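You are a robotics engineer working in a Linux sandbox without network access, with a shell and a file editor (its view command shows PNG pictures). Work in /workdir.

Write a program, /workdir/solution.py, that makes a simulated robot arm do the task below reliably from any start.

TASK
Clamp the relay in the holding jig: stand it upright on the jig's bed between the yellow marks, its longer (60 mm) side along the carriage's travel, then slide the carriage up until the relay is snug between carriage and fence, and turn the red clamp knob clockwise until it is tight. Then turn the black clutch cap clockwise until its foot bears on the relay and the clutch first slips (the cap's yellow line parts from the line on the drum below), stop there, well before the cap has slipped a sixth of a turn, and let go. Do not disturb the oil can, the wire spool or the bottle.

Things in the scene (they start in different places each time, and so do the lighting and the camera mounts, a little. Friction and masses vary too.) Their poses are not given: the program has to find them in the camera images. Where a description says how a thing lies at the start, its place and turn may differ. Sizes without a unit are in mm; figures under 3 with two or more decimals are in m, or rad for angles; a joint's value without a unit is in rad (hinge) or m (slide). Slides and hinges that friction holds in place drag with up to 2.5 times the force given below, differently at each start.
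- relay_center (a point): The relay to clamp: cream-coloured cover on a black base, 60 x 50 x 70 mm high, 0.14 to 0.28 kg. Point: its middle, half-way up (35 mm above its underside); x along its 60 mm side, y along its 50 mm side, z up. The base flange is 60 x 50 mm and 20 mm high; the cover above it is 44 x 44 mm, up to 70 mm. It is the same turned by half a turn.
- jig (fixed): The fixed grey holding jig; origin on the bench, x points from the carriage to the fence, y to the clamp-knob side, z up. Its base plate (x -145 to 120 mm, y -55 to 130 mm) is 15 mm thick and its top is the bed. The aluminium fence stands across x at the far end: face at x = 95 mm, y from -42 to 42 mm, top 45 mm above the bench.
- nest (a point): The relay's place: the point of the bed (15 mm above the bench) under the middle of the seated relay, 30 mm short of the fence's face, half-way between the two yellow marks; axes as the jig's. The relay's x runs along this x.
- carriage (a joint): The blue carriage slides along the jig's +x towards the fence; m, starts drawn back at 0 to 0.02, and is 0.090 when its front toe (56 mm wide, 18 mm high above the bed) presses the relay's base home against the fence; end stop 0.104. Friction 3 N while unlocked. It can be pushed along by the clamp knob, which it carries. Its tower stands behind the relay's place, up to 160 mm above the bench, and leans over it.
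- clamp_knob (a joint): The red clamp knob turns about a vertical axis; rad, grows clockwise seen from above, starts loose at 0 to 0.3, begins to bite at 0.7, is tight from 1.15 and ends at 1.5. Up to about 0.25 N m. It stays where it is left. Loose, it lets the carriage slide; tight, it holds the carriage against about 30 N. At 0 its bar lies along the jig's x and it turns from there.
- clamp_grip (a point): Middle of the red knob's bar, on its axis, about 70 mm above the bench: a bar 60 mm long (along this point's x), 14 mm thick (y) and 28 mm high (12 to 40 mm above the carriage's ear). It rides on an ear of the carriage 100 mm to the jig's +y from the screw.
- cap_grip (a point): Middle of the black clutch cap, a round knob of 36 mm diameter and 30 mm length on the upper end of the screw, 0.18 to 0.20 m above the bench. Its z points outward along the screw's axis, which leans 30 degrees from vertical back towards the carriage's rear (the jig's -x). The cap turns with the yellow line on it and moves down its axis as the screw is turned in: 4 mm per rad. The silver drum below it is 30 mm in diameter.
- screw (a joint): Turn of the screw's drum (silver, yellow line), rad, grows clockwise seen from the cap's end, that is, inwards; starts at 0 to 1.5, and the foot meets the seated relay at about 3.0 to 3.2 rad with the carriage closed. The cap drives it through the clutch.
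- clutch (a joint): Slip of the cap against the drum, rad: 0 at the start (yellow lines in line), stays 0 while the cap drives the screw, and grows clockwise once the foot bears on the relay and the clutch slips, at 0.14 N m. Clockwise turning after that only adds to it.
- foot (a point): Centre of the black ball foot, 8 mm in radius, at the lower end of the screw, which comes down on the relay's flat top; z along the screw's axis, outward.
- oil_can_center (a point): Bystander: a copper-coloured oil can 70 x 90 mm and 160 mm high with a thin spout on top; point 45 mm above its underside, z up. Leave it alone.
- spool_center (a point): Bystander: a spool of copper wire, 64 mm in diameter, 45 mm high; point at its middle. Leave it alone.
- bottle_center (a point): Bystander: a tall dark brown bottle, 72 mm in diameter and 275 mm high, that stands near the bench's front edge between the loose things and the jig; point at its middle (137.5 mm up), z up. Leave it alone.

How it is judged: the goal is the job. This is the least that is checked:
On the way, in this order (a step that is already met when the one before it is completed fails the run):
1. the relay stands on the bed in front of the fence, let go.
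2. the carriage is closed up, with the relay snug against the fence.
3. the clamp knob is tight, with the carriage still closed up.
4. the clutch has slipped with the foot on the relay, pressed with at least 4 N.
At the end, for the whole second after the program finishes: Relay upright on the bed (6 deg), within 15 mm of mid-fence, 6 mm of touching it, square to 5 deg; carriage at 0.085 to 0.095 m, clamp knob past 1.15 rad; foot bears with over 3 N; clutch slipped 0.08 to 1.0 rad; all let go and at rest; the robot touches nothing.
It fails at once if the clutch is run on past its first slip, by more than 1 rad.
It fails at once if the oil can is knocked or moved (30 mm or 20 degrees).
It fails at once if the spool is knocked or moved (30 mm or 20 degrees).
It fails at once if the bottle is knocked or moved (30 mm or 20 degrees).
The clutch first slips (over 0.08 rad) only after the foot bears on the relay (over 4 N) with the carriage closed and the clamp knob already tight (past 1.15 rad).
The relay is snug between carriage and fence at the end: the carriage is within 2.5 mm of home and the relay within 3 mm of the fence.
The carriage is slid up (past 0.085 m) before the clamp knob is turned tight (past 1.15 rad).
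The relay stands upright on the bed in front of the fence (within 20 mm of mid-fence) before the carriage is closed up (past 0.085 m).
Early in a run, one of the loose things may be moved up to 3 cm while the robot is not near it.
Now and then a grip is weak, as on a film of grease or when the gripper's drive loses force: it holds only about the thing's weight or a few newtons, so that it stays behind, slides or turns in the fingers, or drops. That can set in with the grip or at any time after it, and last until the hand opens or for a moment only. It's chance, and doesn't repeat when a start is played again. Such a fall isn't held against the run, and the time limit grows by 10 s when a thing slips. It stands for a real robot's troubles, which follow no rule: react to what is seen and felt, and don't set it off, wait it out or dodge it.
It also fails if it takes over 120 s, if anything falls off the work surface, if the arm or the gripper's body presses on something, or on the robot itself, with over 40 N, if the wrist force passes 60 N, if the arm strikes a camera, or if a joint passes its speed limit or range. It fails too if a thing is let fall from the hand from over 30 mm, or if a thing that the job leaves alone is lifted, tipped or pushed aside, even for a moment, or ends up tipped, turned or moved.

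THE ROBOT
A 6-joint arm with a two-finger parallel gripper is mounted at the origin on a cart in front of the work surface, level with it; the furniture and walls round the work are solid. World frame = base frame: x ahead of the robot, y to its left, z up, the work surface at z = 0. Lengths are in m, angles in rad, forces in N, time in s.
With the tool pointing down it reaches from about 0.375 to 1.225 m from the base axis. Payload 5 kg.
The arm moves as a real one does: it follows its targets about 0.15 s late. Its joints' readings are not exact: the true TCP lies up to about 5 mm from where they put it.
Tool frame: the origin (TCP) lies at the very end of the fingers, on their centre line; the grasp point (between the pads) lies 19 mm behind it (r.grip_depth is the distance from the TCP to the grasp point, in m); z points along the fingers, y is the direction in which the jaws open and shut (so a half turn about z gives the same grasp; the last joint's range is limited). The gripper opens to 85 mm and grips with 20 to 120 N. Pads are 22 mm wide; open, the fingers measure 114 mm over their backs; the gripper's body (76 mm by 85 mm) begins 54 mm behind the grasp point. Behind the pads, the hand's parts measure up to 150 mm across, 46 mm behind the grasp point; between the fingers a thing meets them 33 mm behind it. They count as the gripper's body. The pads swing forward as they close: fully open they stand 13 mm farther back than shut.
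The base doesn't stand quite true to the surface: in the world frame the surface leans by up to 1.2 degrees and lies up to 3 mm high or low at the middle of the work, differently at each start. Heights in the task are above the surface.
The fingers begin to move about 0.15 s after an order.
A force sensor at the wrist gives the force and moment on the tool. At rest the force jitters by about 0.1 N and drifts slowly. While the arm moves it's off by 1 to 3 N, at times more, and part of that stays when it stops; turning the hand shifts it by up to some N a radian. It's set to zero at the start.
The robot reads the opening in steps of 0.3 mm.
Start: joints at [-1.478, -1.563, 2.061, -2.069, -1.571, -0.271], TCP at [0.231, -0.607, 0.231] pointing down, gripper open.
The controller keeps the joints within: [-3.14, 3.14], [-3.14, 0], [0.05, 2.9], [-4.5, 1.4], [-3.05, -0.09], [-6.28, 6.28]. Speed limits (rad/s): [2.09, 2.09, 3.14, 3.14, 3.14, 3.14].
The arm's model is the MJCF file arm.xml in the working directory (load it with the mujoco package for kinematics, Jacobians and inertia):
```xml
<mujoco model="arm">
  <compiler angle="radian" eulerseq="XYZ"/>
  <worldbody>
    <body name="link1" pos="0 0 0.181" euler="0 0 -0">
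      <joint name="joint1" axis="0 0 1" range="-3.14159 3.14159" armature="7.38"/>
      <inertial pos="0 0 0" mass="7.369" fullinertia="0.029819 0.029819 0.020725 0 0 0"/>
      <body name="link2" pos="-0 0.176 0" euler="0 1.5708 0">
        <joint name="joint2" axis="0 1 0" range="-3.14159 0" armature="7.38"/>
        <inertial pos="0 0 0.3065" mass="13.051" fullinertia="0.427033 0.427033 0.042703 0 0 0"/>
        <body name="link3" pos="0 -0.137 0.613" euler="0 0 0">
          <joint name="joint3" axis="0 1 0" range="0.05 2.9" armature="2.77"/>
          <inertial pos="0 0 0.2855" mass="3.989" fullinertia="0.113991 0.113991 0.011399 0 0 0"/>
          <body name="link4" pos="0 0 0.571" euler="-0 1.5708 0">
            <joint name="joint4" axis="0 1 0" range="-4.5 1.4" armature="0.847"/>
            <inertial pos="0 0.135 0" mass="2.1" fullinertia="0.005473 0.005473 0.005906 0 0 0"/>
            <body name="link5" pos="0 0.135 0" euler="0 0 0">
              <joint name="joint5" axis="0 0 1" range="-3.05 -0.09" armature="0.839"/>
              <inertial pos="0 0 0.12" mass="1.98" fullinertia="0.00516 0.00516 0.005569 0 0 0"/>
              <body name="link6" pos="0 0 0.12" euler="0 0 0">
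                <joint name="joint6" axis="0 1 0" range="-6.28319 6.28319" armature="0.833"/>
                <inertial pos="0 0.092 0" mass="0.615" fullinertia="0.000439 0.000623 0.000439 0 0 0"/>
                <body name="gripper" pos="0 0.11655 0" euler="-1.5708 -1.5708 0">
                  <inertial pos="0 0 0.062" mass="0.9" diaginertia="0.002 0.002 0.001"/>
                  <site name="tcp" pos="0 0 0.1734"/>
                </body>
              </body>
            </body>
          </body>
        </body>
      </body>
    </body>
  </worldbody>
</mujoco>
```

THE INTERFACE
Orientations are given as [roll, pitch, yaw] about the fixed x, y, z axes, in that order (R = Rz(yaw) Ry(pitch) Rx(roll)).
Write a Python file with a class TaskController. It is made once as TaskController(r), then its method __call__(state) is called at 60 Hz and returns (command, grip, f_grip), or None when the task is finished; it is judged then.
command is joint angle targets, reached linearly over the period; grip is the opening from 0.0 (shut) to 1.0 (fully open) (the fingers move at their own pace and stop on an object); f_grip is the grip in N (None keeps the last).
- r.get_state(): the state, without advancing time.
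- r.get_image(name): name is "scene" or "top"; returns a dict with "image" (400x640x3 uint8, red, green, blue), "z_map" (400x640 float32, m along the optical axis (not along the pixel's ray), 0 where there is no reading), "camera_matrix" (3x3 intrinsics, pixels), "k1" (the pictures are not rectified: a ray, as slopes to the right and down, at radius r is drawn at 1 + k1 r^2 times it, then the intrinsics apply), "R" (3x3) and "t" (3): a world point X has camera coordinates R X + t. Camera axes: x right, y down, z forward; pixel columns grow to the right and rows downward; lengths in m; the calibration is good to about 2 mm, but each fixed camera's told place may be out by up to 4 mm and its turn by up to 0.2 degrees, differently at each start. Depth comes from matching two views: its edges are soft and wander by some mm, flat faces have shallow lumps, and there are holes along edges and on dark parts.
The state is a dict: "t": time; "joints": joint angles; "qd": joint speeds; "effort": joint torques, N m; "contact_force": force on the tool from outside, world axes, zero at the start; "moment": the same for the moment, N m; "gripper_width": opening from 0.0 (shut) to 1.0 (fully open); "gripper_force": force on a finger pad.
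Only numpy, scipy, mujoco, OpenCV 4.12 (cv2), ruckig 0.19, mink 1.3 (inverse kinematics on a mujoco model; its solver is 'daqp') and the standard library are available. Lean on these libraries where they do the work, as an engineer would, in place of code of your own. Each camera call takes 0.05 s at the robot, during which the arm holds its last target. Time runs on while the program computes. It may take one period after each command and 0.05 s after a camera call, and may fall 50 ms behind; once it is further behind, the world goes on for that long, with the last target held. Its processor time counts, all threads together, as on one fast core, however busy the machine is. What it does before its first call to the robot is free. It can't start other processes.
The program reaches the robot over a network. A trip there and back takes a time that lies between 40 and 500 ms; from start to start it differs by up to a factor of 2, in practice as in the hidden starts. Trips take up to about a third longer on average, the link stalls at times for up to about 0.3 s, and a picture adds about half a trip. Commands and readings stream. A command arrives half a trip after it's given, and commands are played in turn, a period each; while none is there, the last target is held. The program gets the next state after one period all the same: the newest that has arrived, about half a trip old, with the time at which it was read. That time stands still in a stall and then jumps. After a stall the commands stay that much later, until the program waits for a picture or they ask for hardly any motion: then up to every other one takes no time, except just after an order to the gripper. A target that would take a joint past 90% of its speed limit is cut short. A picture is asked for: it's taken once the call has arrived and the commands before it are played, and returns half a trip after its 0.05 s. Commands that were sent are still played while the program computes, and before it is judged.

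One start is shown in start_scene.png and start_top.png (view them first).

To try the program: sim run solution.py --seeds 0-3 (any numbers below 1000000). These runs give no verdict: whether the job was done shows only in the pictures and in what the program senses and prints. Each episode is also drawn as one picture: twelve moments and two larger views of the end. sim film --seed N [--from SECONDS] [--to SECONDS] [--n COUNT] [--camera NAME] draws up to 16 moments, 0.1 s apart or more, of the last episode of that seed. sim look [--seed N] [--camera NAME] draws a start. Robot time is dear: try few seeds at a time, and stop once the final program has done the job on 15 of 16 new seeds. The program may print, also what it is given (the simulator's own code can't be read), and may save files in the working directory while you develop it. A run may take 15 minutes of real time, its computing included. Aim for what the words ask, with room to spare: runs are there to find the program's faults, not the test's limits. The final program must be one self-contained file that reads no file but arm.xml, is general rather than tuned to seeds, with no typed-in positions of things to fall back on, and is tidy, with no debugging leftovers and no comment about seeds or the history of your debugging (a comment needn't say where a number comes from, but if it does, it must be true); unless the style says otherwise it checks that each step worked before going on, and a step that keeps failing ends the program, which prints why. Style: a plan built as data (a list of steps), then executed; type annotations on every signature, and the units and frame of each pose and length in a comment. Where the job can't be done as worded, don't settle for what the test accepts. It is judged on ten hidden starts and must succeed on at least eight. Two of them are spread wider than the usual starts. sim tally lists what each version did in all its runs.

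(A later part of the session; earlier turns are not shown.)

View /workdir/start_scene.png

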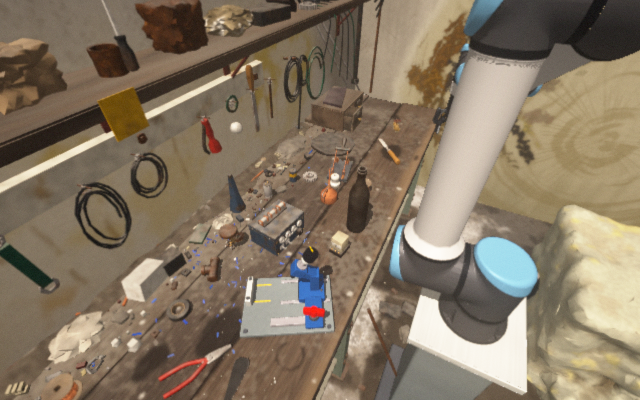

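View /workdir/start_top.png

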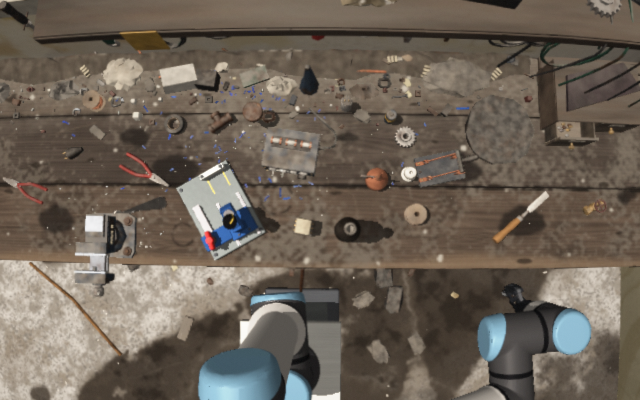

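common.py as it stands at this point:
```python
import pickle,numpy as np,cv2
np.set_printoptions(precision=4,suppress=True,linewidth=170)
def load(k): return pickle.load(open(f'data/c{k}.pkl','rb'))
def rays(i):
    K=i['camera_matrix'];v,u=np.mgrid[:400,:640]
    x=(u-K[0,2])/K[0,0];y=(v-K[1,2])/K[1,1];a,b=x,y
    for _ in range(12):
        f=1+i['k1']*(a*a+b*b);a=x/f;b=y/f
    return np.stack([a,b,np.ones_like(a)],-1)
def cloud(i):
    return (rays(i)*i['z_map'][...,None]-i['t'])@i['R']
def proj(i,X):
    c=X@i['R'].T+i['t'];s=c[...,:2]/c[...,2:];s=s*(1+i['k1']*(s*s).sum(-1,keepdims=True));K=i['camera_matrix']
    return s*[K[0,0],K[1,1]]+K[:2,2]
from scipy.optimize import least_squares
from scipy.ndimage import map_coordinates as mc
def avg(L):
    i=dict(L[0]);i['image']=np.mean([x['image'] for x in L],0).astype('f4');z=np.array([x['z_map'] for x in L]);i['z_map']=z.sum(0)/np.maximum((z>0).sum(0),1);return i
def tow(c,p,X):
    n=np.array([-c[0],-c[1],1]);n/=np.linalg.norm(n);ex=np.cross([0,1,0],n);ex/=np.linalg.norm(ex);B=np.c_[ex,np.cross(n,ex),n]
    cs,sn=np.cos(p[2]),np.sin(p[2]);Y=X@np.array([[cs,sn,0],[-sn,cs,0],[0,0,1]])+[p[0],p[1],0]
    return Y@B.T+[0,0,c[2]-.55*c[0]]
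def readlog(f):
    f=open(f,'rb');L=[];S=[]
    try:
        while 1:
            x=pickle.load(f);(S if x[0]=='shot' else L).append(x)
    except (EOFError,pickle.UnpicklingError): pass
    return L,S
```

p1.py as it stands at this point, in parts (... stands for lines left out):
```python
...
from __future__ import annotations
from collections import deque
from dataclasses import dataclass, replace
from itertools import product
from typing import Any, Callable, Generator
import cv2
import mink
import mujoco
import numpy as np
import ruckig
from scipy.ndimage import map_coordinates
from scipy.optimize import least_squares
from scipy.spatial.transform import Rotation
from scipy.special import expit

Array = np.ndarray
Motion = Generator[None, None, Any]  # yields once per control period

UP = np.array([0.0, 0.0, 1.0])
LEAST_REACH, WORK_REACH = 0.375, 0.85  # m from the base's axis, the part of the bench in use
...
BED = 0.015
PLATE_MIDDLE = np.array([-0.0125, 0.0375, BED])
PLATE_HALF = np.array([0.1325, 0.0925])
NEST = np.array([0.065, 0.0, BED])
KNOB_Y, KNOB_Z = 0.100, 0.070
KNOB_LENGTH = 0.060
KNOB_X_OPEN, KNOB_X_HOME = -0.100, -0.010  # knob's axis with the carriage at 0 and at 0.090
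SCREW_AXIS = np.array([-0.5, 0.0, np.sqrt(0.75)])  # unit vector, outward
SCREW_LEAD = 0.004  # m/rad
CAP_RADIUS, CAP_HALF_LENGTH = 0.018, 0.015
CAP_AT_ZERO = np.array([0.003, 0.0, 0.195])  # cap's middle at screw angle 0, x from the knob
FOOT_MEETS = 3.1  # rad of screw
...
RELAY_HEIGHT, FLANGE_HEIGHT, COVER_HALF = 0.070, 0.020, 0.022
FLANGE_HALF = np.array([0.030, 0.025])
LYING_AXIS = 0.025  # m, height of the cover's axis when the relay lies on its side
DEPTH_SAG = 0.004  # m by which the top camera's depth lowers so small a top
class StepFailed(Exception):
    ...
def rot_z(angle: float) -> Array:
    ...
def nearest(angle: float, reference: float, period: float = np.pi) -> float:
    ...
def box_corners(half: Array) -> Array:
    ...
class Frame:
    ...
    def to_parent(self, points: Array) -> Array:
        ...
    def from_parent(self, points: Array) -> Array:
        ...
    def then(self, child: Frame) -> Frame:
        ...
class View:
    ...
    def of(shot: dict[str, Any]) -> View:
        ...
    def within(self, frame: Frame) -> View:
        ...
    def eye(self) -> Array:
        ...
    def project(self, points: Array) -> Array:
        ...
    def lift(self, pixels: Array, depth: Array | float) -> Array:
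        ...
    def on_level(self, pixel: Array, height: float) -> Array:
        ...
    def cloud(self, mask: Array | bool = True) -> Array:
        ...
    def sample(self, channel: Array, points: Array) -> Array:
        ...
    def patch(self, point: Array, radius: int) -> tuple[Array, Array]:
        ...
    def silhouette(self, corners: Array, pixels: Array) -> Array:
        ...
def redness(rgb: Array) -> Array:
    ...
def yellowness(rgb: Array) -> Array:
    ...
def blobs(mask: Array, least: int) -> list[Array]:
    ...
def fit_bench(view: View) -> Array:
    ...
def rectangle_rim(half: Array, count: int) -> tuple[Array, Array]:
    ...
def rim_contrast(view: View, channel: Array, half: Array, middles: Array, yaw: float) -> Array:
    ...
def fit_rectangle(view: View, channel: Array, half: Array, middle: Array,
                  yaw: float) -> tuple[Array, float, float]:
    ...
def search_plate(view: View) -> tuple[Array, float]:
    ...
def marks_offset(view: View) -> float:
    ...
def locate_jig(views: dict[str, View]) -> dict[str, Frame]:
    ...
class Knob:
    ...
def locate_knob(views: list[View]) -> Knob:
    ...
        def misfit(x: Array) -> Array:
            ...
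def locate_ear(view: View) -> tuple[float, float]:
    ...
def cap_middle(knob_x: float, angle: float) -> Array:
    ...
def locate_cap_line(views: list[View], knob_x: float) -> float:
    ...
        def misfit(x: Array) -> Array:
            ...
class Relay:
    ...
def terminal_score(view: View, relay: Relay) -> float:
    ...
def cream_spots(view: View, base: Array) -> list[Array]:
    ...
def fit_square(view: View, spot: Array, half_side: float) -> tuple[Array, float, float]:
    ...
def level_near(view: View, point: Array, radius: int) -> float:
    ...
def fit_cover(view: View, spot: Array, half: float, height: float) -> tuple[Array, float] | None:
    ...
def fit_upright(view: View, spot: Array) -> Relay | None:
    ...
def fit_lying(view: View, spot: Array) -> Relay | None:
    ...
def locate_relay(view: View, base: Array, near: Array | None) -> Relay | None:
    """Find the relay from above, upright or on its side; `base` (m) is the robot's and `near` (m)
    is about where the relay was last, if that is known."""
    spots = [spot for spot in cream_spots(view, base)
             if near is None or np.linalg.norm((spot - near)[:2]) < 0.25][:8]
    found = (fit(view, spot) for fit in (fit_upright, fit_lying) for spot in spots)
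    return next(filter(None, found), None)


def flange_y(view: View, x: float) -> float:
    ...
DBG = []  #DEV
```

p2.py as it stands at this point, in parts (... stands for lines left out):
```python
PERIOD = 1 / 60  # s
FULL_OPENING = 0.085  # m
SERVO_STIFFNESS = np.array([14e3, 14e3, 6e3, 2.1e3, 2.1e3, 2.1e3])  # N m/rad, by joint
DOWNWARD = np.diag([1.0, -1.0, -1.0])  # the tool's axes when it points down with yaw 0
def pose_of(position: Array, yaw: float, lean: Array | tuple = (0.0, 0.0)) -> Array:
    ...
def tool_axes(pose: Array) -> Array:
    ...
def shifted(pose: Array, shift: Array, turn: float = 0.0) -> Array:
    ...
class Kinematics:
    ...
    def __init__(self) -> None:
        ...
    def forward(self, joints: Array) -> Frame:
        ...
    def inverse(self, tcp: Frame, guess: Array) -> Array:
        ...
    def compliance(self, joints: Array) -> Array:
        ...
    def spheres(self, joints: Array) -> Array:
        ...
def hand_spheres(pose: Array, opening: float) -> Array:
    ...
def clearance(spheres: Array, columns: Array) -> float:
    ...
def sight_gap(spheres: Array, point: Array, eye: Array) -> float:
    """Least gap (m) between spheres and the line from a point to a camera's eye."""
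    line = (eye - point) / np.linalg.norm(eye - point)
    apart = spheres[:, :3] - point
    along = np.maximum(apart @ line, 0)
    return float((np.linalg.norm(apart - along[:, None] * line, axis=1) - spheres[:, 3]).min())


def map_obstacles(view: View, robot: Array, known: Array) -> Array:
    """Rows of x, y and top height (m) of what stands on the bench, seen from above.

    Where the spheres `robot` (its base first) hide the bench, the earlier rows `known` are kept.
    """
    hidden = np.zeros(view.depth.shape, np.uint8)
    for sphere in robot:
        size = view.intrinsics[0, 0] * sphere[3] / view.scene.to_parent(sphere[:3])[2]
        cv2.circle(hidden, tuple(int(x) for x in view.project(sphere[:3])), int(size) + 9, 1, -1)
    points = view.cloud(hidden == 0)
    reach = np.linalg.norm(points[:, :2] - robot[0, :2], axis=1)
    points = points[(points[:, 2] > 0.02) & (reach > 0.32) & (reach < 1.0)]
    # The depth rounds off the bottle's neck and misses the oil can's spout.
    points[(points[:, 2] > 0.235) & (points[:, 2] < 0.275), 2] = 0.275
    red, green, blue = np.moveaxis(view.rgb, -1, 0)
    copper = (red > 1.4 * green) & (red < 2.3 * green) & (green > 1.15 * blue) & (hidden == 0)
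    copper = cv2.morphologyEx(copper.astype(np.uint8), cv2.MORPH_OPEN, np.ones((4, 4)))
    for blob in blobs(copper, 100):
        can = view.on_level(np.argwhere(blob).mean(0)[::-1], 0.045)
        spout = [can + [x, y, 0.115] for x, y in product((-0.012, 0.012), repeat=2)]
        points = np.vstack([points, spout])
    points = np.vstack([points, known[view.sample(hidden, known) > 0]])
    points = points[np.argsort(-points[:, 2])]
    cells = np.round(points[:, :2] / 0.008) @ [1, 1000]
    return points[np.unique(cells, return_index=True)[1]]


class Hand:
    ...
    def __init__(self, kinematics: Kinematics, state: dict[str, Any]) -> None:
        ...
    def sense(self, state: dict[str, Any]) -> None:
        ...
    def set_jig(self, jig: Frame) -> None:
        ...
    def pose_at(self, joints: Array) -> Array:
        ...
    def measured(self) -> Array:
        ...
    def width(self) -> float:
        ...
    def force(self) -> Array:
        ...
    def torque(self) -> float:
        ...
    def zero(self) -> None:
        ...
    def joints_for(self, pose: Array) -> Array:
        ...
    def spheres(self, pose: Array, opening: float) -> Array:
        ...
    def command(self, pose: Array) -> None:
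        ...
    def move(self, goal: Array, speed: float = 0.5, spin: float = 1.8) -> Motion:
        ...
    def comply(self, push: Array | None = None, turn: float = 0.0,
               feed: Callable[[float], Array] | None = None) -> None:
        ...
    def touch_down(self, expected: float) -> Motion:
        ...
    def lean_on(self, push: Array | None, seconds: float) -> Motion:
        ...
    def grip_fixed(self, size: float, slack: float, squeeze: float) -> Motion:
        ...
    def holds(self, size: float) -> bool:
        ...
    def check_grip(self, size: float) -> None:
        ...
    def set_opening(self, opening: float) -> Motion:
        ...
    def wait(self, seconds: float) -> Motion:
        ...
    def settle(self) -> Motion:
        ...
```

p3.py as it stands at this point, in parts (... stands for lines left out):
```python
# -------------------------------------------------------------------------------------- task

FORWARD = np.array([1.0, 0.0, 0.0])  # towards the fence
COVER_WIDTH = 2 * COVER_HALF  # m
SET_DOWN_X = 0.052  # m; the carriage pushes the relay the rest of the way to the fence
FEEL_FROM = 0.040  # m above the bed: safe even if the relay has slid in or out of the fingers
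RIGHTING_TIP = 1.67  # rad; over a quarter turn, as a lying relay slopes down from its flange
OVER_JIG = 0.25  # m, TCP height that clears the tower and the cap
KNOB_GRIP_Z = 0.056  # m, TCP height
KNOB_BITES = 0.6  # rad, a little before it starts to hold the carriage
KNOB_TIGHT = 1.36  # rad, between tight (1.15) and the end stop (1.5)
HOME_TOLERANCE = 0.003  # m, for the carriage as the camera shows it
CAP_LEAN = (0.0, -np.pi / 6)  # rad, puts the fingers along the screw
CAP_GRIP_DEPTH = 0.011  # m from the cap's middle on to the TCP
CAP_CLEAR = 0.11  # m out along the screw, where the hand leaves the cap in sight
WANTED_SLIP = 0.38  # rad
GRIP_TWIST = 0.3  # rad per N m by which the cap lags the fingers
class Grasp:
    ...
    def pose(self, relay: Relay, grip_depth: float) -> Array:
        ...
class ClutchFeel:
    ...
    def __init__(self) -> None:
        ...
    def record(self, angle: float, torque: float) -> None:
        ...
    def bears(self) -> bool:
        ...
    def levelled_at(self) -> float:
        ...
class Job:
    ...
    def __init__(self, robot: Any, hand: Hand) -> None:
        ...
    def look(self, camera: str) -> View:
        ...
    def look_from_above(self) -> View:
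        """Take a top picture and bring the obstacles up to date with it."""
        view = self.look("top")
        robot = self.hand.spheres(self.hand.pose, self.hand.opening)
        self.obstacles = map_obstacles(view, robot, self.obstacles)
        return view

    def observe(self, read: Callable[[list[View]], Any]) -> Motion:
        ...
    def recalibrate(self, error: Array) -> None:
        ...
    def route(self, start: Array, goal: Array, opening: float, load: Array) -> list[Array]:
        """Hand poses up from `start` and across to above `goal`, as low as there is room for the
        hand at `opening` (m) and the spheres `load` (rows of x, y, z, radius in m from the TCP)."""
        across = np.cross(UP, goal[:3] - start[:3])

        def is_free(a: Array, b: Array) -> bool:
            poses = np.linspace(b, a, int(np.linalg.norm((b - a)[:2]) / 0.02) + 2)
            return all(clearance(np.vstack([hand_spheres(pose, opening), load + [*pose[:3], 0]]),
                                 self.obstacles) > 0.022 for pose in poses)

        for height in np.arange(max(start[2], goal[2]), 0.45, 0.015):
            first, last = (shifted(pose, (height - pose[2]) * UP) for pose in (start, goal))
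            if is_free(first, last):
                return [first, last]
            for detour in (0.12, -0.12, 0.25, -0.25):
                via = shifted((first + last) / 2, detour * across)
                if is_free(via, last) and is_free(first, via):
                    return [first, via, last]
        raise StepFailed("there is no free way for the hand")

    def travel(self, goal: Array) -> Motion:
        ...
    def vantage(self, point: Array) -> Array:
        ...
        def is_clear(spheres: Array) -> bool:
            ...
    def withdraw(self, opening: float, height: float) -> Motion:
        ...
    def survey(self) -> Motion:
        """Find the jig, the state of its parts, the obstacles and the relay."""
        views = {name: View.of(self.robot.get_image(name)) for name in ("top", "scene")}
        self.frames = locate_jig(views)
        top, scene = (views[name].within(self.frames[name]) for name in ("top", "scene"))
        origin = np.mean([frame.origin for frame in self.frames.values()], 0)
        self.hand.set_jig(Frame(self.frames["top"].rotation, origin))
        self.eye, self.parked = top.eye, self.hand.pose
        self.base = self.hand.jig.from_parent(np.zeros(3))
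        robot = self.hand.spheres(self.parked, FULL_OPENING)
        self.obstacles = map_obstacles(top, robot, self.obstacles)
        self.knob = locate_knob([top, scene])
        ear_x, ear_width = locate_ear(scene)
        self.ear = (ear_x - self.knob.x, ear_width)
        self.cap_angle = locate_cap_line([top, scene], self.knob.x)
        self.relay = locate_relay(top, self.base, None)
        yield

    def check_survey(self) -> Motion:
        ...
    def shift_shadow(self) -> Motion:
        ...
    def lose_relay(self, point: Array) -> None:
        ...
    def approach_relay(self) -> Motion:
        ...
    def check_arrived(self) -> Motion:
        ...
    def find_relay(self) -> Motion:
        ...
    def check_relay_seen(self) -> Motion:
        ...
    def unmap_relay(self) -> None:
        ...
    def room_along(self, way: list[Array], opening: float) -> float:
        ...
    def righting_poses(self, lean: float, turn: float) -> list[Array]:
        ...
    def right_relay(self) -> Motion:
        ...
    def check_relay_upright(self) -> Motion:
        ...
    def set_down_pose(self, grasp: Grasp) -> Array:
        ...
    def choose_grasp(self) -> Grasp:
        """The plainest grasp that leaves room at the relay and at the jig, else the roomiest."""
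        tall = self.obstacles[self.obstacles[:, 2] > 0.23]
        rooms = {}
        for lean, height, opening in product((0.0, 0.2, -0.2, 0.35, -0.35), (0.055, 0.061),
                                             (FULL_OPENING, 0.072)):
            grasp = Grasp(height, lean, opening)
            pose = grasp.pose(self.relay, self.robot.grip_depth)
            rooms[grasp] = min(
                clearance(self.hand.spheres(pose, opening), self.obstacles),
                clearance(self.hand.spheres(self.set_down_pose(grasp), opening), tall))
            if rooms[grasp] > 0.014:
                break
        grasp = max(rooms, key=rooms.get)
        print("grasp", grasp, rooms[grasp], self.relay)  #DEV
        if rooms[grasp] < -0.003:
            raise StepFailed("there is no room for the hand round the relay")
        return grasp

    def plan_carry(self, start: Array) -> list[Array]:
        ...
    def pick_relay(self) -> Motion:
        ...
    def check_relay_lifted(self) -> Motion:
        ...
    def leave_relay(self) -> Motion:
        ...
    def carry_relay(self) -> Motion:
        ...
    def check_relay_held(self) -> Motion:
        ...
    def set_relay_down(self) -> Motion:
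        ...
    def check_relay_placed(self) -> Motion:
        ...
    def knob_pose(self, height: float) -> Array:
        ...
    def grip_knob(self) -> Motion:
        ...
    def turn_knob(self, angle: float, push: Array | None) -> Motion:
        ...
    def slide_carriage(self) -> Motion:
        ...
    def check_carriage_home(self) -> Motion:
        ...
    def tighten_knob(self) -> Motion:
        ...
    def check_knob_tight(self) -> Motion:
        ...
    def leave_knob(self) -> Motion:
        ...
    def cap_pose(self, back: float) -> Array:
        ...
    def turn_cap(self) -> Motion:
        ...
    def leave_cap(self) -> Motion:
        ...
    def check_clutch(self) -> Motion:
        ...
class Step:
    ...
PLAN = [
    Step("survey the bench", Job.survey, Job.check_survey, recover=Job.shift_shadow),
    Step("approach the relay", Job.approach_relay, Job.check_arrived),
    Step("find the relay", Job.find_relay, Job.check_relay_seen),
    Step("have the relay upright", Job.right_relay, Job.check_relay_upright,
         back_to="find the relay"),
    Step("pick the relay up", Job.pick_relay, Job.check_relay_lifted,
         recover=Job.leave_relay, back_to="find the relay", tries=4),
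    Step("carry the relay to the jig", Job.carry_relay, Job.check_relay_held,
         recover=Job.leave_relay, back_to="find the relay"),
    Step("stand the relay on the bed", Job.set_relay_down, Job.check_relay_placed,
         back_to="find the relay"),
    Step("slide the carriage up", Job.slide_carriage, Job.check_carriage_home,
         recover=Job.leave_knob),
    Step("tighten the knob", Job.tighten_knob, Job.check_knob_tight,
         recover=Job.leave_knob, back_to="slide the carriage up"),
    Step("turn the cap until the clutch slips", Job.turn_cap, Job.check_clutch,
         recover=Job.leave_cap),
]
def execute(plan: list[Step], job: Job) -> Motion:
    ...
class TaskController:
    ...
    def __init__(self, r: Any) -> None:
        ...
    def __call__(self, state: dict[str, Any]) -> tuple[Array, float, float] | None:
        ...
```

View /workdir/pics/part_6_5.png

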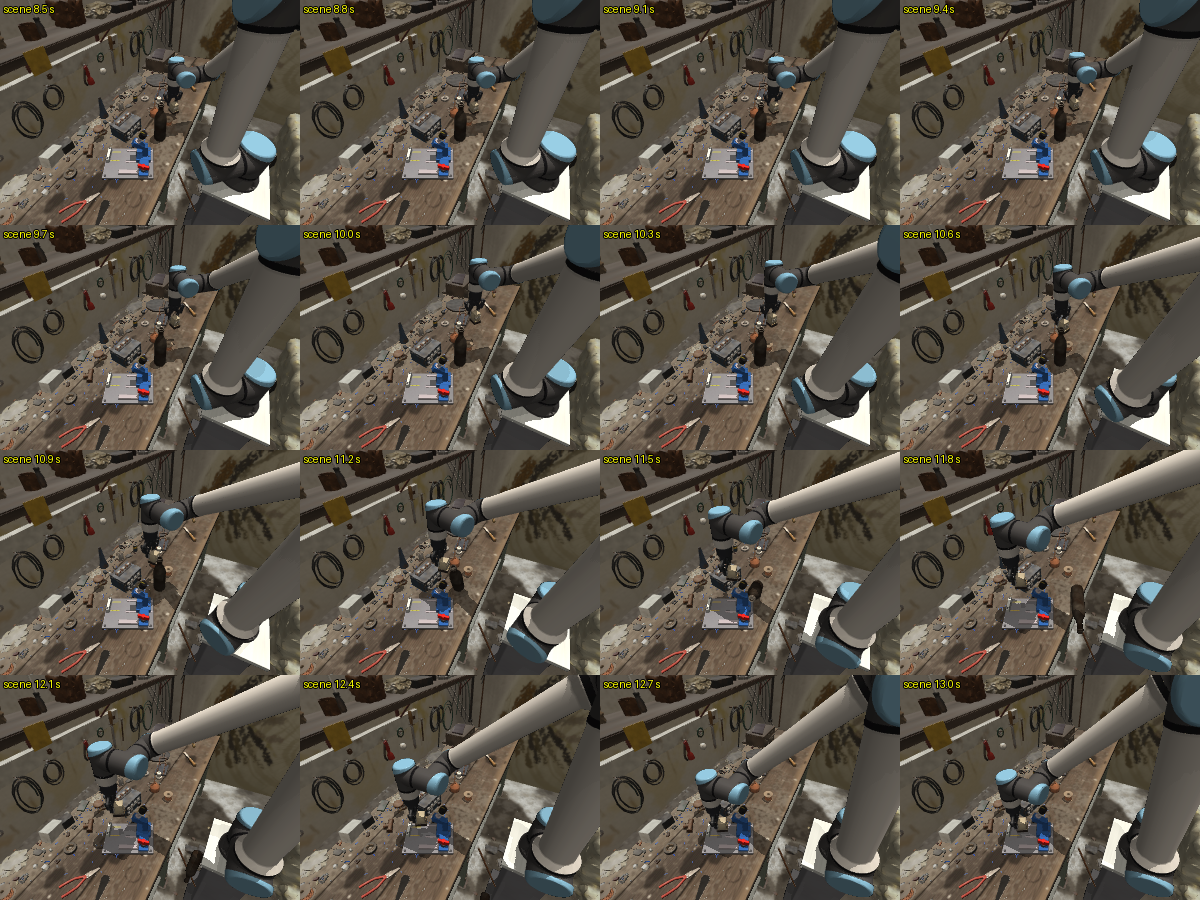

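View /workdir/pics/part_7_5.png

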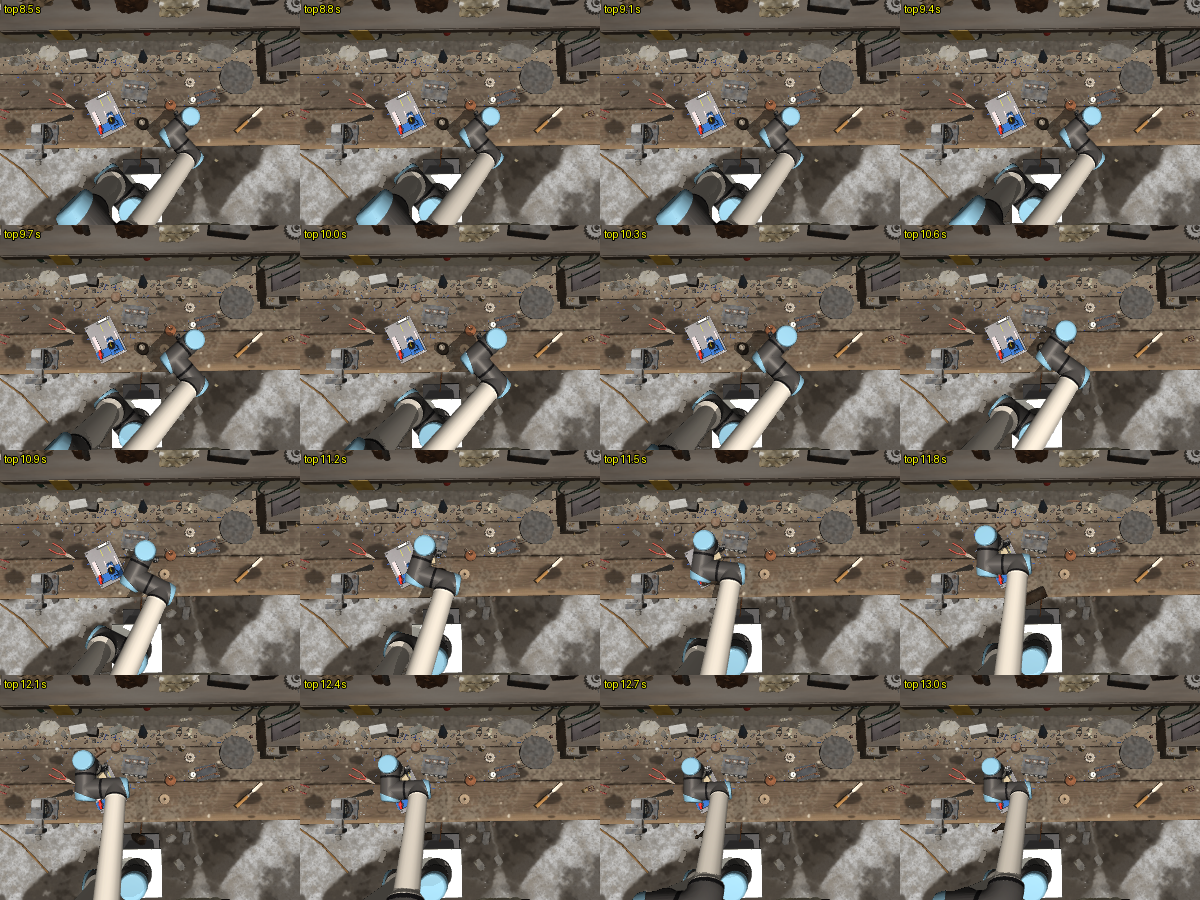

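```bash
cd /workdir && cat p1.py p2.py p3.py tail.py > dev.py && cp dev.py dev_c.py && echo "del PLAN[7:]
_c=Job.check_relay_placed
def _chk(j):
    DBG.clear()
    try: yield from _c(j)
    except StepFailed as e: print('FAILED',e,DBG)
PLAN[6]=replace(PLAN[6],check=_chk)" >> dev_c.py && sim run dev_c.py --seeds 103; cat mock.py | head -80; cat t5.py
```

```text
seed 103: ran (35.07 s, 0.6 s of it while the program computed)
  peaks (forces smoothed over 0.04 s; joint_speed as a share of its limit): {'wrist_N': 27.22, 'joint_speed': 0.57}
  printed:
    data/e25573202.pkl
      1.6 s  done: survey the bench
      4.8 s  done: approach the relay
      7.8 s  done: find the relay
      7.8 s  done: have the relay upright
    grasp Grasp(height=0.055, lean=0.0, opening=0.085) 0.1 Relay(base=array([-0.4884, -0.2846,  0.    ]), yaw=0.2543284670594385, lying=False)
    carry [[-0.488, -0.285, 0.156, 0.0, 0.0, 0.254], [-0.184, -0.207, 0.156, 0.0, 0.0, 0.127], [0.052, 0.0, 0.156, 0.0, 0.0, 0.0], [0.052, 0.0, 0.091, 0.0, 0.0, 0.0]]
     12.2 s  done: pick the relay up
     16.9 s  done: carry the relay to the jig
    aside 0.0006052840841746848 [ 0.0532 -0.0008  0.0515]
    placed [0.0488 0.0013 0.015 ] 0.04549540116690204 -0.0008248698470773697
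    The relay stands +1.3 mm from mid-way between the marks.
     33.3 s  done: stand the relay on the bed
seed 103 drawn, picture: /workdir/pics/film_43_103.png
1 run
"""Kinematic smoke test on saved pictures."""
import sys,importlib,time
from common import *
mod=importlib.import_module(sys.argv[1])
for k in map(int,sys.argv[2:]):
    d=load(k)
    i=d['top'][0];i['z_map'][cloud(i)[...,0]<.34]=0
    class R:
        grip_depth=.0187
        def get_image(s,n): return d[n][0]
        def get_state(s): return st
    st=dict(d['state']);c=mod.TaskController(R());t0=time.process_time();mx=0
    for i in range(7200):
        o=c(st)
        if o is None:break
        mx=np.maximum(mx,abs(o[0]-st['joints'])*60)
        st=dict(st,t=st['t']+1/60,joints=o[0],qd=o[0]*0,gripper_width=max(o[1],.044/.085),gripper_force=40*(o[1]==0))
    print(k,'t',st['t'],'cpu',time.process_time()-t0,mx)
from common import *
from dev import *
import glob,sys,time
rng=np.random.default_rng(int(sys.argv[1]))
def shade(v,p,r):
    c=v.project(p)+rng.uniform(-r,r,2);a=rng.uniform(0,6.28);V,U=np.mgrid[:400,:640];d=(U-c[0])*np.cos(a)+(V-c[1])*np.sin(a)
    m=np.clip(d+.5,0,1)*np.clip(rng.uniform(10,60)-d,0,1)
    return replace(v,rgb=(v.rgb*(1-.55*m[...,None])).astype('f4'))
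fs=sorted(glob.glob('old/e*'))+glob.glob('data/e*');E=[];SC=[];J=[]
for f in fs[int(sys.argv[1])::4]:
  L,S=readlog(f)
  try: W={x[1][1]:View.of(x[2]) for x in S[:2]};F=locate_jig(W)
  except Exception: continue
  b=F['top'].from_parent(np.zeros(3));V={n:W[n].within(F[n]) for n in W};k=locate_knob(list(V.values()));ca=locate_cap_line(list(V.values()),k.x)
  for i in range(5):
    try:
      G=locate_jig({n:shade(W[n],F[n].to_parent(PLATE_MIDDLE),40) for n in W})
      k2=locate_knob([shade(V['scene'],np.array([k.x,.1,.07]),8)]);c2=locate_cap_line([shade(V['scene'],cap_middle(k.x,1)+.015*SCREW_AXIS,4)],k.x)
      J.append([*(1e3*abs(G[n].to_parent(NEST)-F[n].to_parent(NEST)).max() for n in W),1e3*abs(k2.x-k.x),abs(k2.angle-k.angle),abs(c2-ca)])
    except StepFailed as e: print(f,e)
  for _,tag,sh in S:
    if tag[1]=='top' and tag[0]!='turn':
      v=View.of(sh).within(F['top']);DBG.clear();r=locate_relay(v,b,None);SC.append(sorted(DBG[-1]) if r and not r.lying else [0,1])
      if r is None: print('clean miss',f,tag);continue
      for i in range(4):
        DBG.clear();sv=shade(v,r.base+.06*UP,9);q=locate_relay(sv,b,None)
        if q and (np.linalg.norm(q.base-r.base)>.01 or abs(nearest(q.yaw-r.yaw,0))>.2):
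          print(f,tag,q,F['top'].to_parent(q.base),DBG[-2:],sv.patch(DBG[-2][0],3)[1].mean(0));u,w=sv.project(DBG[-2][0]).astype(int).clip(25,[615,375]);cv2.imwrite(f'fp_{sys.argv[1]}_{len(E)}.png',cv2.resize(sv.rgb[w-25:w+25,u-25:u+25].clip(0,255).astype('u1'),(300,300))[...,::-1])
        E.append([r.base[2]>.01,r.lying,q is None,*((0,0) if q is None else (1e3*np.linalg.norm(q.base-r.base)+100*(q.lying!=r.lying),abs(nearest(q.yaw-r.yaw,0))))])
E=np.array(E,float);print('jig max',np.max(J,0))
for bed in(0,1):
  e=E[E[:,0]==bed];print('bed',bed,len(e),'miss',e[:,2].sum(),'pos',np.sort(e[:,3])[-4:],'yaw',np.sort(e[:,4])[-4:])
SC=np.array(SC);print('clean scores: wrong',np.sort(SC[:,0])[-4:],'right',np.sort(SC[:,1])[:4])
```

```bash
cd /workdir && cat common.py | tail -15; cat > t6.py <<'E'
from common import *
from dev import *
import dev
L,S=readlog('data/e25573202.pkl')
W={x[1][1]:View.of(x[2]) for x in S[:2]};F=locate_jig(W);b=F['top'].from_parent(np.zeros(3))
print([x[1] for x in S])
v=View.of(S[-1][2]).within(F['top'])
sp=[s for s in cream_spots(v,b) if np.linalg.norm((s-NEST)[:2])<.25][:8]
im=cv2.resize(v.rgb.astype('u1')[130:330,100:340],None,fx=4,fy=4,interpolation=cv2.INTER_CUBIC)
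for i,s in enumerate(sp):
    DBG.clear();print(i,s,fit_upright(v,s),DBG); DBG.clear(); print('   ',fit_lying(v,s))
    u=(v.project(s)-[100,130])*4+2;cv2.putText(im,str(i),tuple(int(x) for x in u),0,.6,(255,0,0),2)
u=(v.project(np.array([-.132,.158,.07]))-[100,130])*4;cv2.circle(im,tuple(int(x) for x in u),5,(0,255,0),2)
cv2.imwrite('a.png',im[...,::-1])
E
python t6.py
```

View /workdir/a.png

```text
from scipy.optimize import least_squares
from scipy.ndimage import map_coordinates as mc
def avg(L):
    i=dict(L[0]);i['image']=np.mean([x['image'] for x in L],0).astype('f4');z=np.array([x['z_map'] for x in L]);i['z_map']=z.sum(0)/np.maximum((z>0).sum(0),1);return i
def tow(c,p,X):
    n=np.array([-c[0],-c[1],1]);n/=np.linalg.norm(n);ex=np.cross([0,1,0],n);ex/=np.linalg.norm(ex);B=np.c_[ex,np.cross(n,ex),n]
    cs,sn=np.cos(p[2]),np.sin(p[2]);Y=X@np.array([[cs,sn,0],[-sn,cs,0],[0,0,1]])+[p[0],p[1],0]
    return Y@B.T+[0,0,c[2]-.55*c[0]]
def readlog(f):
    f=open(f,'rb');L=[];S=[]
    try:
        while 1:
            x=pickle.load(f);(S if x[0]=='shot' else L).append(x)
    except (EOFError,pickle.UnpicklingError): pass
    return L,S
[('survey', 'top'), ('survey', 'scene'), ('find', 'top'), ('stand', 'scene'), ('stand', 'top')]
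0 [0.0562 0.0057 0.0915] Relay(base=array([0.0488, 0.0013, 0.015 ]), yaw=0.04549540116690204, lying=False) [(array([0.0488, 0.0013, 0.085 ]), 0.04549540116690204, 0.975, 0.08519562309655691), [0.45564476648966473, -0.005717754364013672]]
    None
1 [ 0.0406 -0.0075  0.0711] Relay(base=array([0.0488, 0.0013, 0.015 ]), yaw=0.045495352215620365, lying=False) [(array([0.0488, 0.0013, 0.085 ]), 0.045495352215620365, 0.975, 0.08519562309655691), [0.45564476648966473, -0.005717913309733073]]
    None
```

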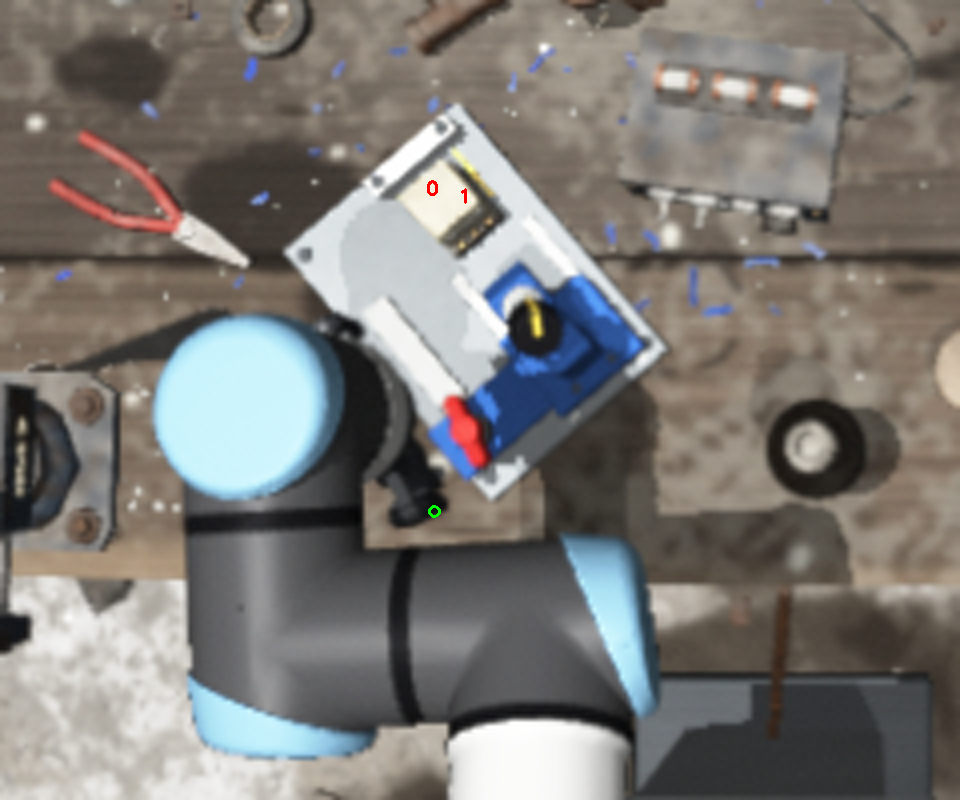

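```bash
cd /workdir && cat > t7.py <<'E'
from common import *
import importlib,sys,glob,io,contextlib
m=importlib.import_module(sys.argv[1]); globals().update({k:v for k,v in vars(m).items() if k[0]!='_'})
q0=np.array([-1.478,-1.563,2.061,-2.069,-1.571,-0.271]);seen=[]
for f in sorted(glob.glob('old/e*'))+glob.glob('data/e*'):
    L,S=readlog(f)
    if len(S)<2: continue
    sh={x[1][1]:x[2] for x in S[:2]}
    if len(sh)<2 or any(np.allclose(sh['top']['t'],t) for t in seen): continue
    seen.append(sh['top']['t'])
    class R:
        grip_depth=.0187
        def get_image(s,n): return sh[n]
    h=Hand(Kinematics(),dict(joints=q0,t=0));j=Job(R(),h)
    with contextlib.redirect_stdout(io.StringIO()):
        list(j.survey())
        if j.relay is None: continue
        j.relay=replace(j.relay,yaw=nearest(j.relay.yaw,0));j.unmap_relay();j.grasp=j.choose_grasp()
        p=j.grasp.pose(j.relay,.0187);way=j.plan_carry(shifted(p,.04*UP))
    O=j.obstacles;T=O[(O[:,2]>.23)];T=T[np.linalg.norm(T[:,:2]-j.base[:2],axis=1)<.65]
    v=View.of(sh['top']).within(j.frames['top']);c0=np.median(T[:,:2],0)
    # bottle axis from its dark outline
    g=np.array(list(product(*2*[np.linspace(-.03,.03,31)],[0])))+np.r_[c0,.17];a=np.arange(24)*np.pi/12;u=np.c_[np.cos(a),np.sin(a),0*a]
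    sc=(v.sample(v.rgb[...,1],g[:,None]+.044*u)-v.sample(v.rgb[...,1],g[:,None]+.031*u)).clip(0,40).mean(1);c=g[sc.argmax(),:2]
    zs=np.linspace(0,.275,56);rad=np.interp(zs,[.18,.22],[.036,.017])
    best=[1,1]
    for a_,b_ in zip(way,way[1:]):
        for P in np.linspace(a_,b_,60):
            Rz=rot_z(P[5]);base=P[:3]+[0,0,.0187-j.grasp.height]
            d=(np.c_[np.tile(c,(56,1)),zs]-base)@Rz
            dxy=np.linalg.norm(np.maximum(abs(d[:,:2])-[.03,.025],0),axis=1)-rad;dz=np.maximum(np.maximum(-d[:,2],d[:,2]-.07),0)
            best[0]=min(best[0],np.hypot(np.maximum(dxy,0),dz).min())
            H=hand_spheres(P,.044);dd=np.linalg.norm(H[:,None,:2]-c,axis=2)-rad
            best[1]=min(best[1],(np.hypot(np.maximum(dd,0),H[:,None,2]-zs)-H[:,3:]).min())
    near=O[np.linalg.norm(O[:,:2]-c,axis=1)<.06]
    print(f[-12:],'nT',len(T),'off',np.round(1e3*(c0-c)),'n',len(near),'z',round(way[0][2],3),len(way),'relay/hand gap',np.round(1e3*np.array(best)),'relay-bottle',round(np.linalg.norm(j.relay.base[:2]-c),3))
E
python t7.py dev
```

```text
12458559.pkl nT 23 off [0. 6.] n 109 z 0.186 4 relay/hand gap [45. 59.] relay-bottle 0.306
49256325.pkl nT 21 off [0. 4.] n 106 z 0.141 4 relay/hand gap [78. 54.] relay-bottle 0.251
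52665902.pkl nT 26 off [6. 6.] n 100 z 0.126 4 relay/hand gap [41. 45.] relay-bottle 0.229
70538932.pkl nT 19 off [4. 6.] n 105 z 0.171 3 relay/hand gap [53. 44.] relay-bottle 0.36
75562052.pkl nT 15 off [4. 2.] n 83 z 0.141 3 relay/hand gap [19. 22.] relay-bottle 0.152
75745670.pkl nT 22 off [2. 2.] n 89 z 0.156 4 relay/hand gap [37. 29.] relay-bottle 0.262
46562016.pkl nT 28 off [2. 2.] n 111 z 0.156 4 relay/hand gap [36. 47.] relay-bottle 0.323
55261720.pkl nT 17 off [-4. -2.] n 89 z 0.192 4 relay/hand gap [37. 36.] relay-bottle 0.117
41980672.pkl nT 19 off [2. 2.] n 93 z 0.177 4 relay/hand gap [73. 82.] relay-bottle 0.167
06817861.pkl nT 23 off [2. 6.] n 105 z 0.171 4 relay/hand gap [60. 65.] relay-bottle 0.28
11611606.pkl nT 18 off [4. 4.] n 91 z 0.156 4 relay/hand gap [50. 56.] relay-bottle 0.341
67358171.pkl nT 21 off [-2. -2.] n 101 z 0.216 4 relay/hand gap [59. 77.] relay-bottle 0.238
75243939.pkl nT 19 off [6. 4.] n 96 z 0.172 3 relay/hand gap [38. 51.] relay-bottle 0.158
80788843.pkl nT 19 off [0. 2.] n 104 z 0.141 4 relay/hand gap [30. 27.] relay-bottle 0.119
91239501.pkl nT 20 off [0. 6.] n 101 z 0.186 4 relay/hand gap [100. 112.] relay-bottle 0.31
Traceback (most recent call last):
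  File "/workdir/t7.py", line 9, in <module>
    if len(sh)<2 or any(np.allclose(sh['top']['t'],t) for t in seen): continue
                    ~~~^^^^^^^^^^^^^^^^^^^^^^^^^^^^^^^^^^^^^^^^^^^^^
  File "/workdir/t7.py", line 9, in <genexpr>
    if len(sh)<2 or any(np.allclose(sh['top']['t'],t) for t in seen): continue
                                    ~~^^^^^^^
KeyError: 'top'
```

```bash
cd /workdir && cp dev.py dev_old.py && python - <<'E'
def sub(f, pairs):
    s=open(f).read()
    for a,b in pairs:
        assert s.count(a)==1,(f,a,s.count(a))
        s=s.replace(a,b)
    open(f,'w').write(s)
sub('p1.py',[
("from scipy.spatial.transform","from scipy.spatial.distance import cdist\nfrom scipy.spatial.transform"),
('''    spots = [spot for spot in cream_spots(view, base)
             if near is None or np.linalg.norm((spot - near)[:2]) < 0.25][:8]
    found = (fit(view, spot) for fit in (fit_upright, fit_lying) for spot in spots)
''','''    spots = cream_spots(view, base)
    if near is not None:
        spots = [spot for spot in spots if np.linalg.norm((spot - near)[:2]) < 0.25][:8]
        spots.sort(key=lambda spot: np.linalg.norm((spot - near)[:2]))
    found = (fit(view, spot) for fit in (fit_upright, fit_lying) for spot in spots[:8])
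'''),
])
sub('p2.py',[
('''def map_obstacles(view: View, robot: Array, known: Array) -> Array:
    """Rows of x, y and top height (m) of what stands on the bench, seen from above.

    Where the spheres `robot` (its base first) hide the bench, the earlier rows `known` are kept.
    """
    hidden = np.zeros(view.depth.shape, np.uint8)
    for sphere in robot:
        size = view.intrinsics[0, 0] * sphere[3] / view.scene.to_parent(sphere[:3])[2]
        cv2.circle(hidden, tuple(int(x) for x in view.project(sphere[:3])), int(size) + 9, 1, -1)
    points = view.cloud(hidden == 0)
    reach = np.linalg.norm(points[:, :2] - robot[0, :2], axis=1)
''','''def mask_spheres(view: View, spheres: Array) -> Array:
    """1 at the pixels that spheres (m) cover or whose depth they smear, 0 elsewhere."""
    hidden = np.zeros(view.depth.shape, np.uint8)
    for sphere in spheres:
        size = view.intrinsics[0, 0] * sphere[3] / view.scene.to_parent(sphere[:3])[2]
        cv2.circle(hidden, tuple(int(x) for x in view.project(sphere[:3])), int(size) + 9, 1, -1)
    return hidden


def map_obstacles(view: View, base: Array, hidden: Array, known: Array) -> Array:
    """Rows of x, y and top height (m) of what stands round the robot's `base` (m), from above.

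    For the pixels that the mask `hidden` marks, the earlier rows `known` are kept.
    """
    points = view.cloud(hidden == 0)
    reach = np.linalg.norm(points[:, :2] - base[:2], axis=1)
'''),
])
sub('p3.py',[
('''        """Take a top picture and bring the obstacles up to date with it."""
        view = self.look("top")
        robot = self.hand.spheres(self.hand.pose, self.hand.opening)
        self.obstacles = map_obstacles(view, robot, self.obstacles)
        return view
''','''        """Take a top picture, mapping its obstacles; it has no depth where the robot is."""
        return self.map_bench(self.look("top"))

    def map_bench(self, top: View) -> View:
        """Bring the obstacles up to date with a top view, and blank the robot in its depth."""
        hidden = mask_spheres(top, self.hand.spheres(self.hand.pose, self.hand.opening))
        self.obstacles = map_obstacles(top, self.base, hidden, self.obstacles)
        return replace(top, depth=top.depth * (hidden == 0))

    @property
    def tall(self) -> Array:
        """Those rows of the obstacles (m) that belong to the bottle or anything as tall."""
        tops = self.obstacles[self.obstacles[:, 2] > 0.23]
        return self.obstacles[(cdist(self.obstacles[:, :2], tops[:, :2]) < 0.04).any(1)]
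'''),
('''        robot = self.hand.spheres(self.parked, FULL_OPENING)
        self.obstacles = map_obstacles(top, robot, self.obstacles)
''',''),
("self.relay = locate_relay(top, self.base, None)","self.relay = locate_relay(self.map_bench(top), self.base, None)"),
('''        across = np.cross(UP, goal[:3] - start[:3])

        def is_free(a: Array, b: Array) -> bool:
            poses = np.linspace(b, a, int(np.linalg.norm((b - a)[:2]) / 0.02) + 2)
            return all(clearance(np.vstack([hand_spheres(pose, opening), load + [*pose[:3], 0]]),
                                 self.obstacles) > 0.022 for pose in poses)
''','''        across, tall = np.cross(UP, goal[:3] - start[:3]), self.tall

        def gap(pose: Array, obstacles: Array) -> float:
            body = np.vstack([hand_spheres(pose, opening), load + [*pose[:3], 0]])
            return clearance(body, obstacles)

        def is_free(a: Array, b: Array) -> bool:
            poses = np.linspace(b, a, int(np.linalg.norm((b - a)[:2]) / 0.02) + 2)
            return all(gap(pose, self.obstacles) > ROOM and gap(pose, tall) > berth
                       for pose in poses)

        berth = min(BOTTLE_ROOM, 0.95 * gap(start, tall), 0.95 * gap(goal, tall))
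'''),
("        tall = self.obstacles[self.obstacles[:, 2] > 0.23]\n        rooms = {}\n","        rooms, tall = {}, self.tall\n"),
("OVER_JIG = 0.25","ROOM = 0.022  # m kept between the moving hand, with its load, and any obstacle\nBOTTLE_ROOM = 0.045  # m kept from the bottle, unless the move begins or ends nearer to it\nOVER_JIG = 0.25"),
])
E
cat p1.py p2.py p3.py tail.py > dev.py; sed -i "s/if len(sh)<2 or/if set(sh)!={'top','scene'} or/" t7.py; python t7.py dev_old > g0.txt; python t7.py dev > g1.txt; paste <(cut -d' ' -f1 g0.txt) <(grep -o ' z .*' g0.txt) <(grep -o ' z .*' g1.txt)
```

```text
12458559.pkl	 z 0.186 4 relay/hand gap [45. 59.] relay-bottle 0.306	 z 0.186 4 relay/hand gap [44. 58.] relay-bottle 0.305
49256325.pkl	 z 0.141 4 relay/hand gap [78. 54.] relay-bottle 0.251	 z 0.141 4 relay/hand gap [78. 54.] relay-bottle 0.251
52665902.pkl	 z 0.126 4 relay/hand gap [41. 45.] relay-bottle 0.229	 z 0.156 3 relay/hand gap [81. 91.] relay-bottle 0.229
70538932.pkl	 z 0.171 3 relay/hand gap [53. 44.] relay-bottle 0.36	 z 0.171 3 relay/hand gap [52. 43.] relay-bottle 0.358
75562052.pkl	 z 0.141 3 relay/hand gap [19. 22.] relay-bottle 0.152	 z 0.186 4 relay/hand gap [66. 51.] relay-bottle 0.15
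75745670.pkl	 z 0.156 4 relay/hand gap [37. 29.] relay-bottle 0.262	 z 0.171 3 relay/hand gap [85. 75.] relay-bottle 0.262
46562016.pkl	 z 0.156 4 relay/hand gap [36. 47.] relay-bottle 0.323	 z 0.171 4 relay/hand gap [38. 48.] relay-bottle 0.326
55261720.pkl	 z 0.192 4 relay/hand gap [37. 36.] relay-bottle 0.117	 z 0.222 4 relay/hand gap [37. 46.] relay-bottle 0.117
41980672.pkl	 z 0.177 4 relay/hand gap [73. 82.] relay-bottle 0.167	 z 0.177 4 relay/hand gap [73. 81.] relay-bottle 0.167
06817861.pkl	 z 0.171 4 relay/hand gap [60. 65.] relay-bottle 0.28	 z 0.171 4 relay/hand gap [58. 62.] relay-bottle 0.277
11611606.pkl	 z 0.156 4 relay/hand gap [50. 56.] relay-bottle 0.341	 z 0.156 4 relay/hand gap [49. 56.] relay-bottle 0.34
67358171.pkl	 z 0.216 4 relay/hand gap [59. 77.] relay-bottle 0.238	 z 0.216 4 relay/hand gap [59. 77.] relay-bottle 0.238
75243939.pkl	 z 0.172 3 relay/hand gap [38. 51.] relay-bottle 0.158	 z 0.177 3 relay/hand gap [42. 47.] relay-bottle 0.158
80788843.pkl	 z 0.141 4 relay/hand gap [30. 27.] relay-bottle 0.119	 z 0.231 4 relay/hand gap [33. 42.] relay-bottle 0.119
91239501.pkl	 z 0.186 4 relay/hand gap [100. 112.] relay-bottle 0.31	 z 0.186 4 relay/hand gap [101. 112.] relay-bottle 0.311
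81401269.pkl	 z 0.171 4 relay/hand gap [29. 37.] relay-bottle 0.146	 z 0.186 4 relay/hand gap [48. 60.] relay-bottle 0.146
37820087.pkl	 z 0.126 4 relay/hand gap [26. 24.] relay-bottle 0.373	 z 0.171 4 relay/hand gap [66. 76.] relay-bottle 0.373
42170851.pkl	 z 0.186 4 relay/hand gap [42. 26.] relay-bottle 0.227	 z 0.231 4 relay/hand gap [44. 42.] relay-bottle 0.227
25573202.pkl	 z 0.171 4 relay/hand gap [77. 54.] relay-bottle 0.267	 z 0.171 4 relay/hand gap [76. 53.] relay-bottle 0.267
97249489.pkl	 z 0.201 4 relay/hand gap [103. 103.] relay-bottle 0.312	 z 0.201 4 relay/hand gap [101. 101.] relay-bottle 0.31
```

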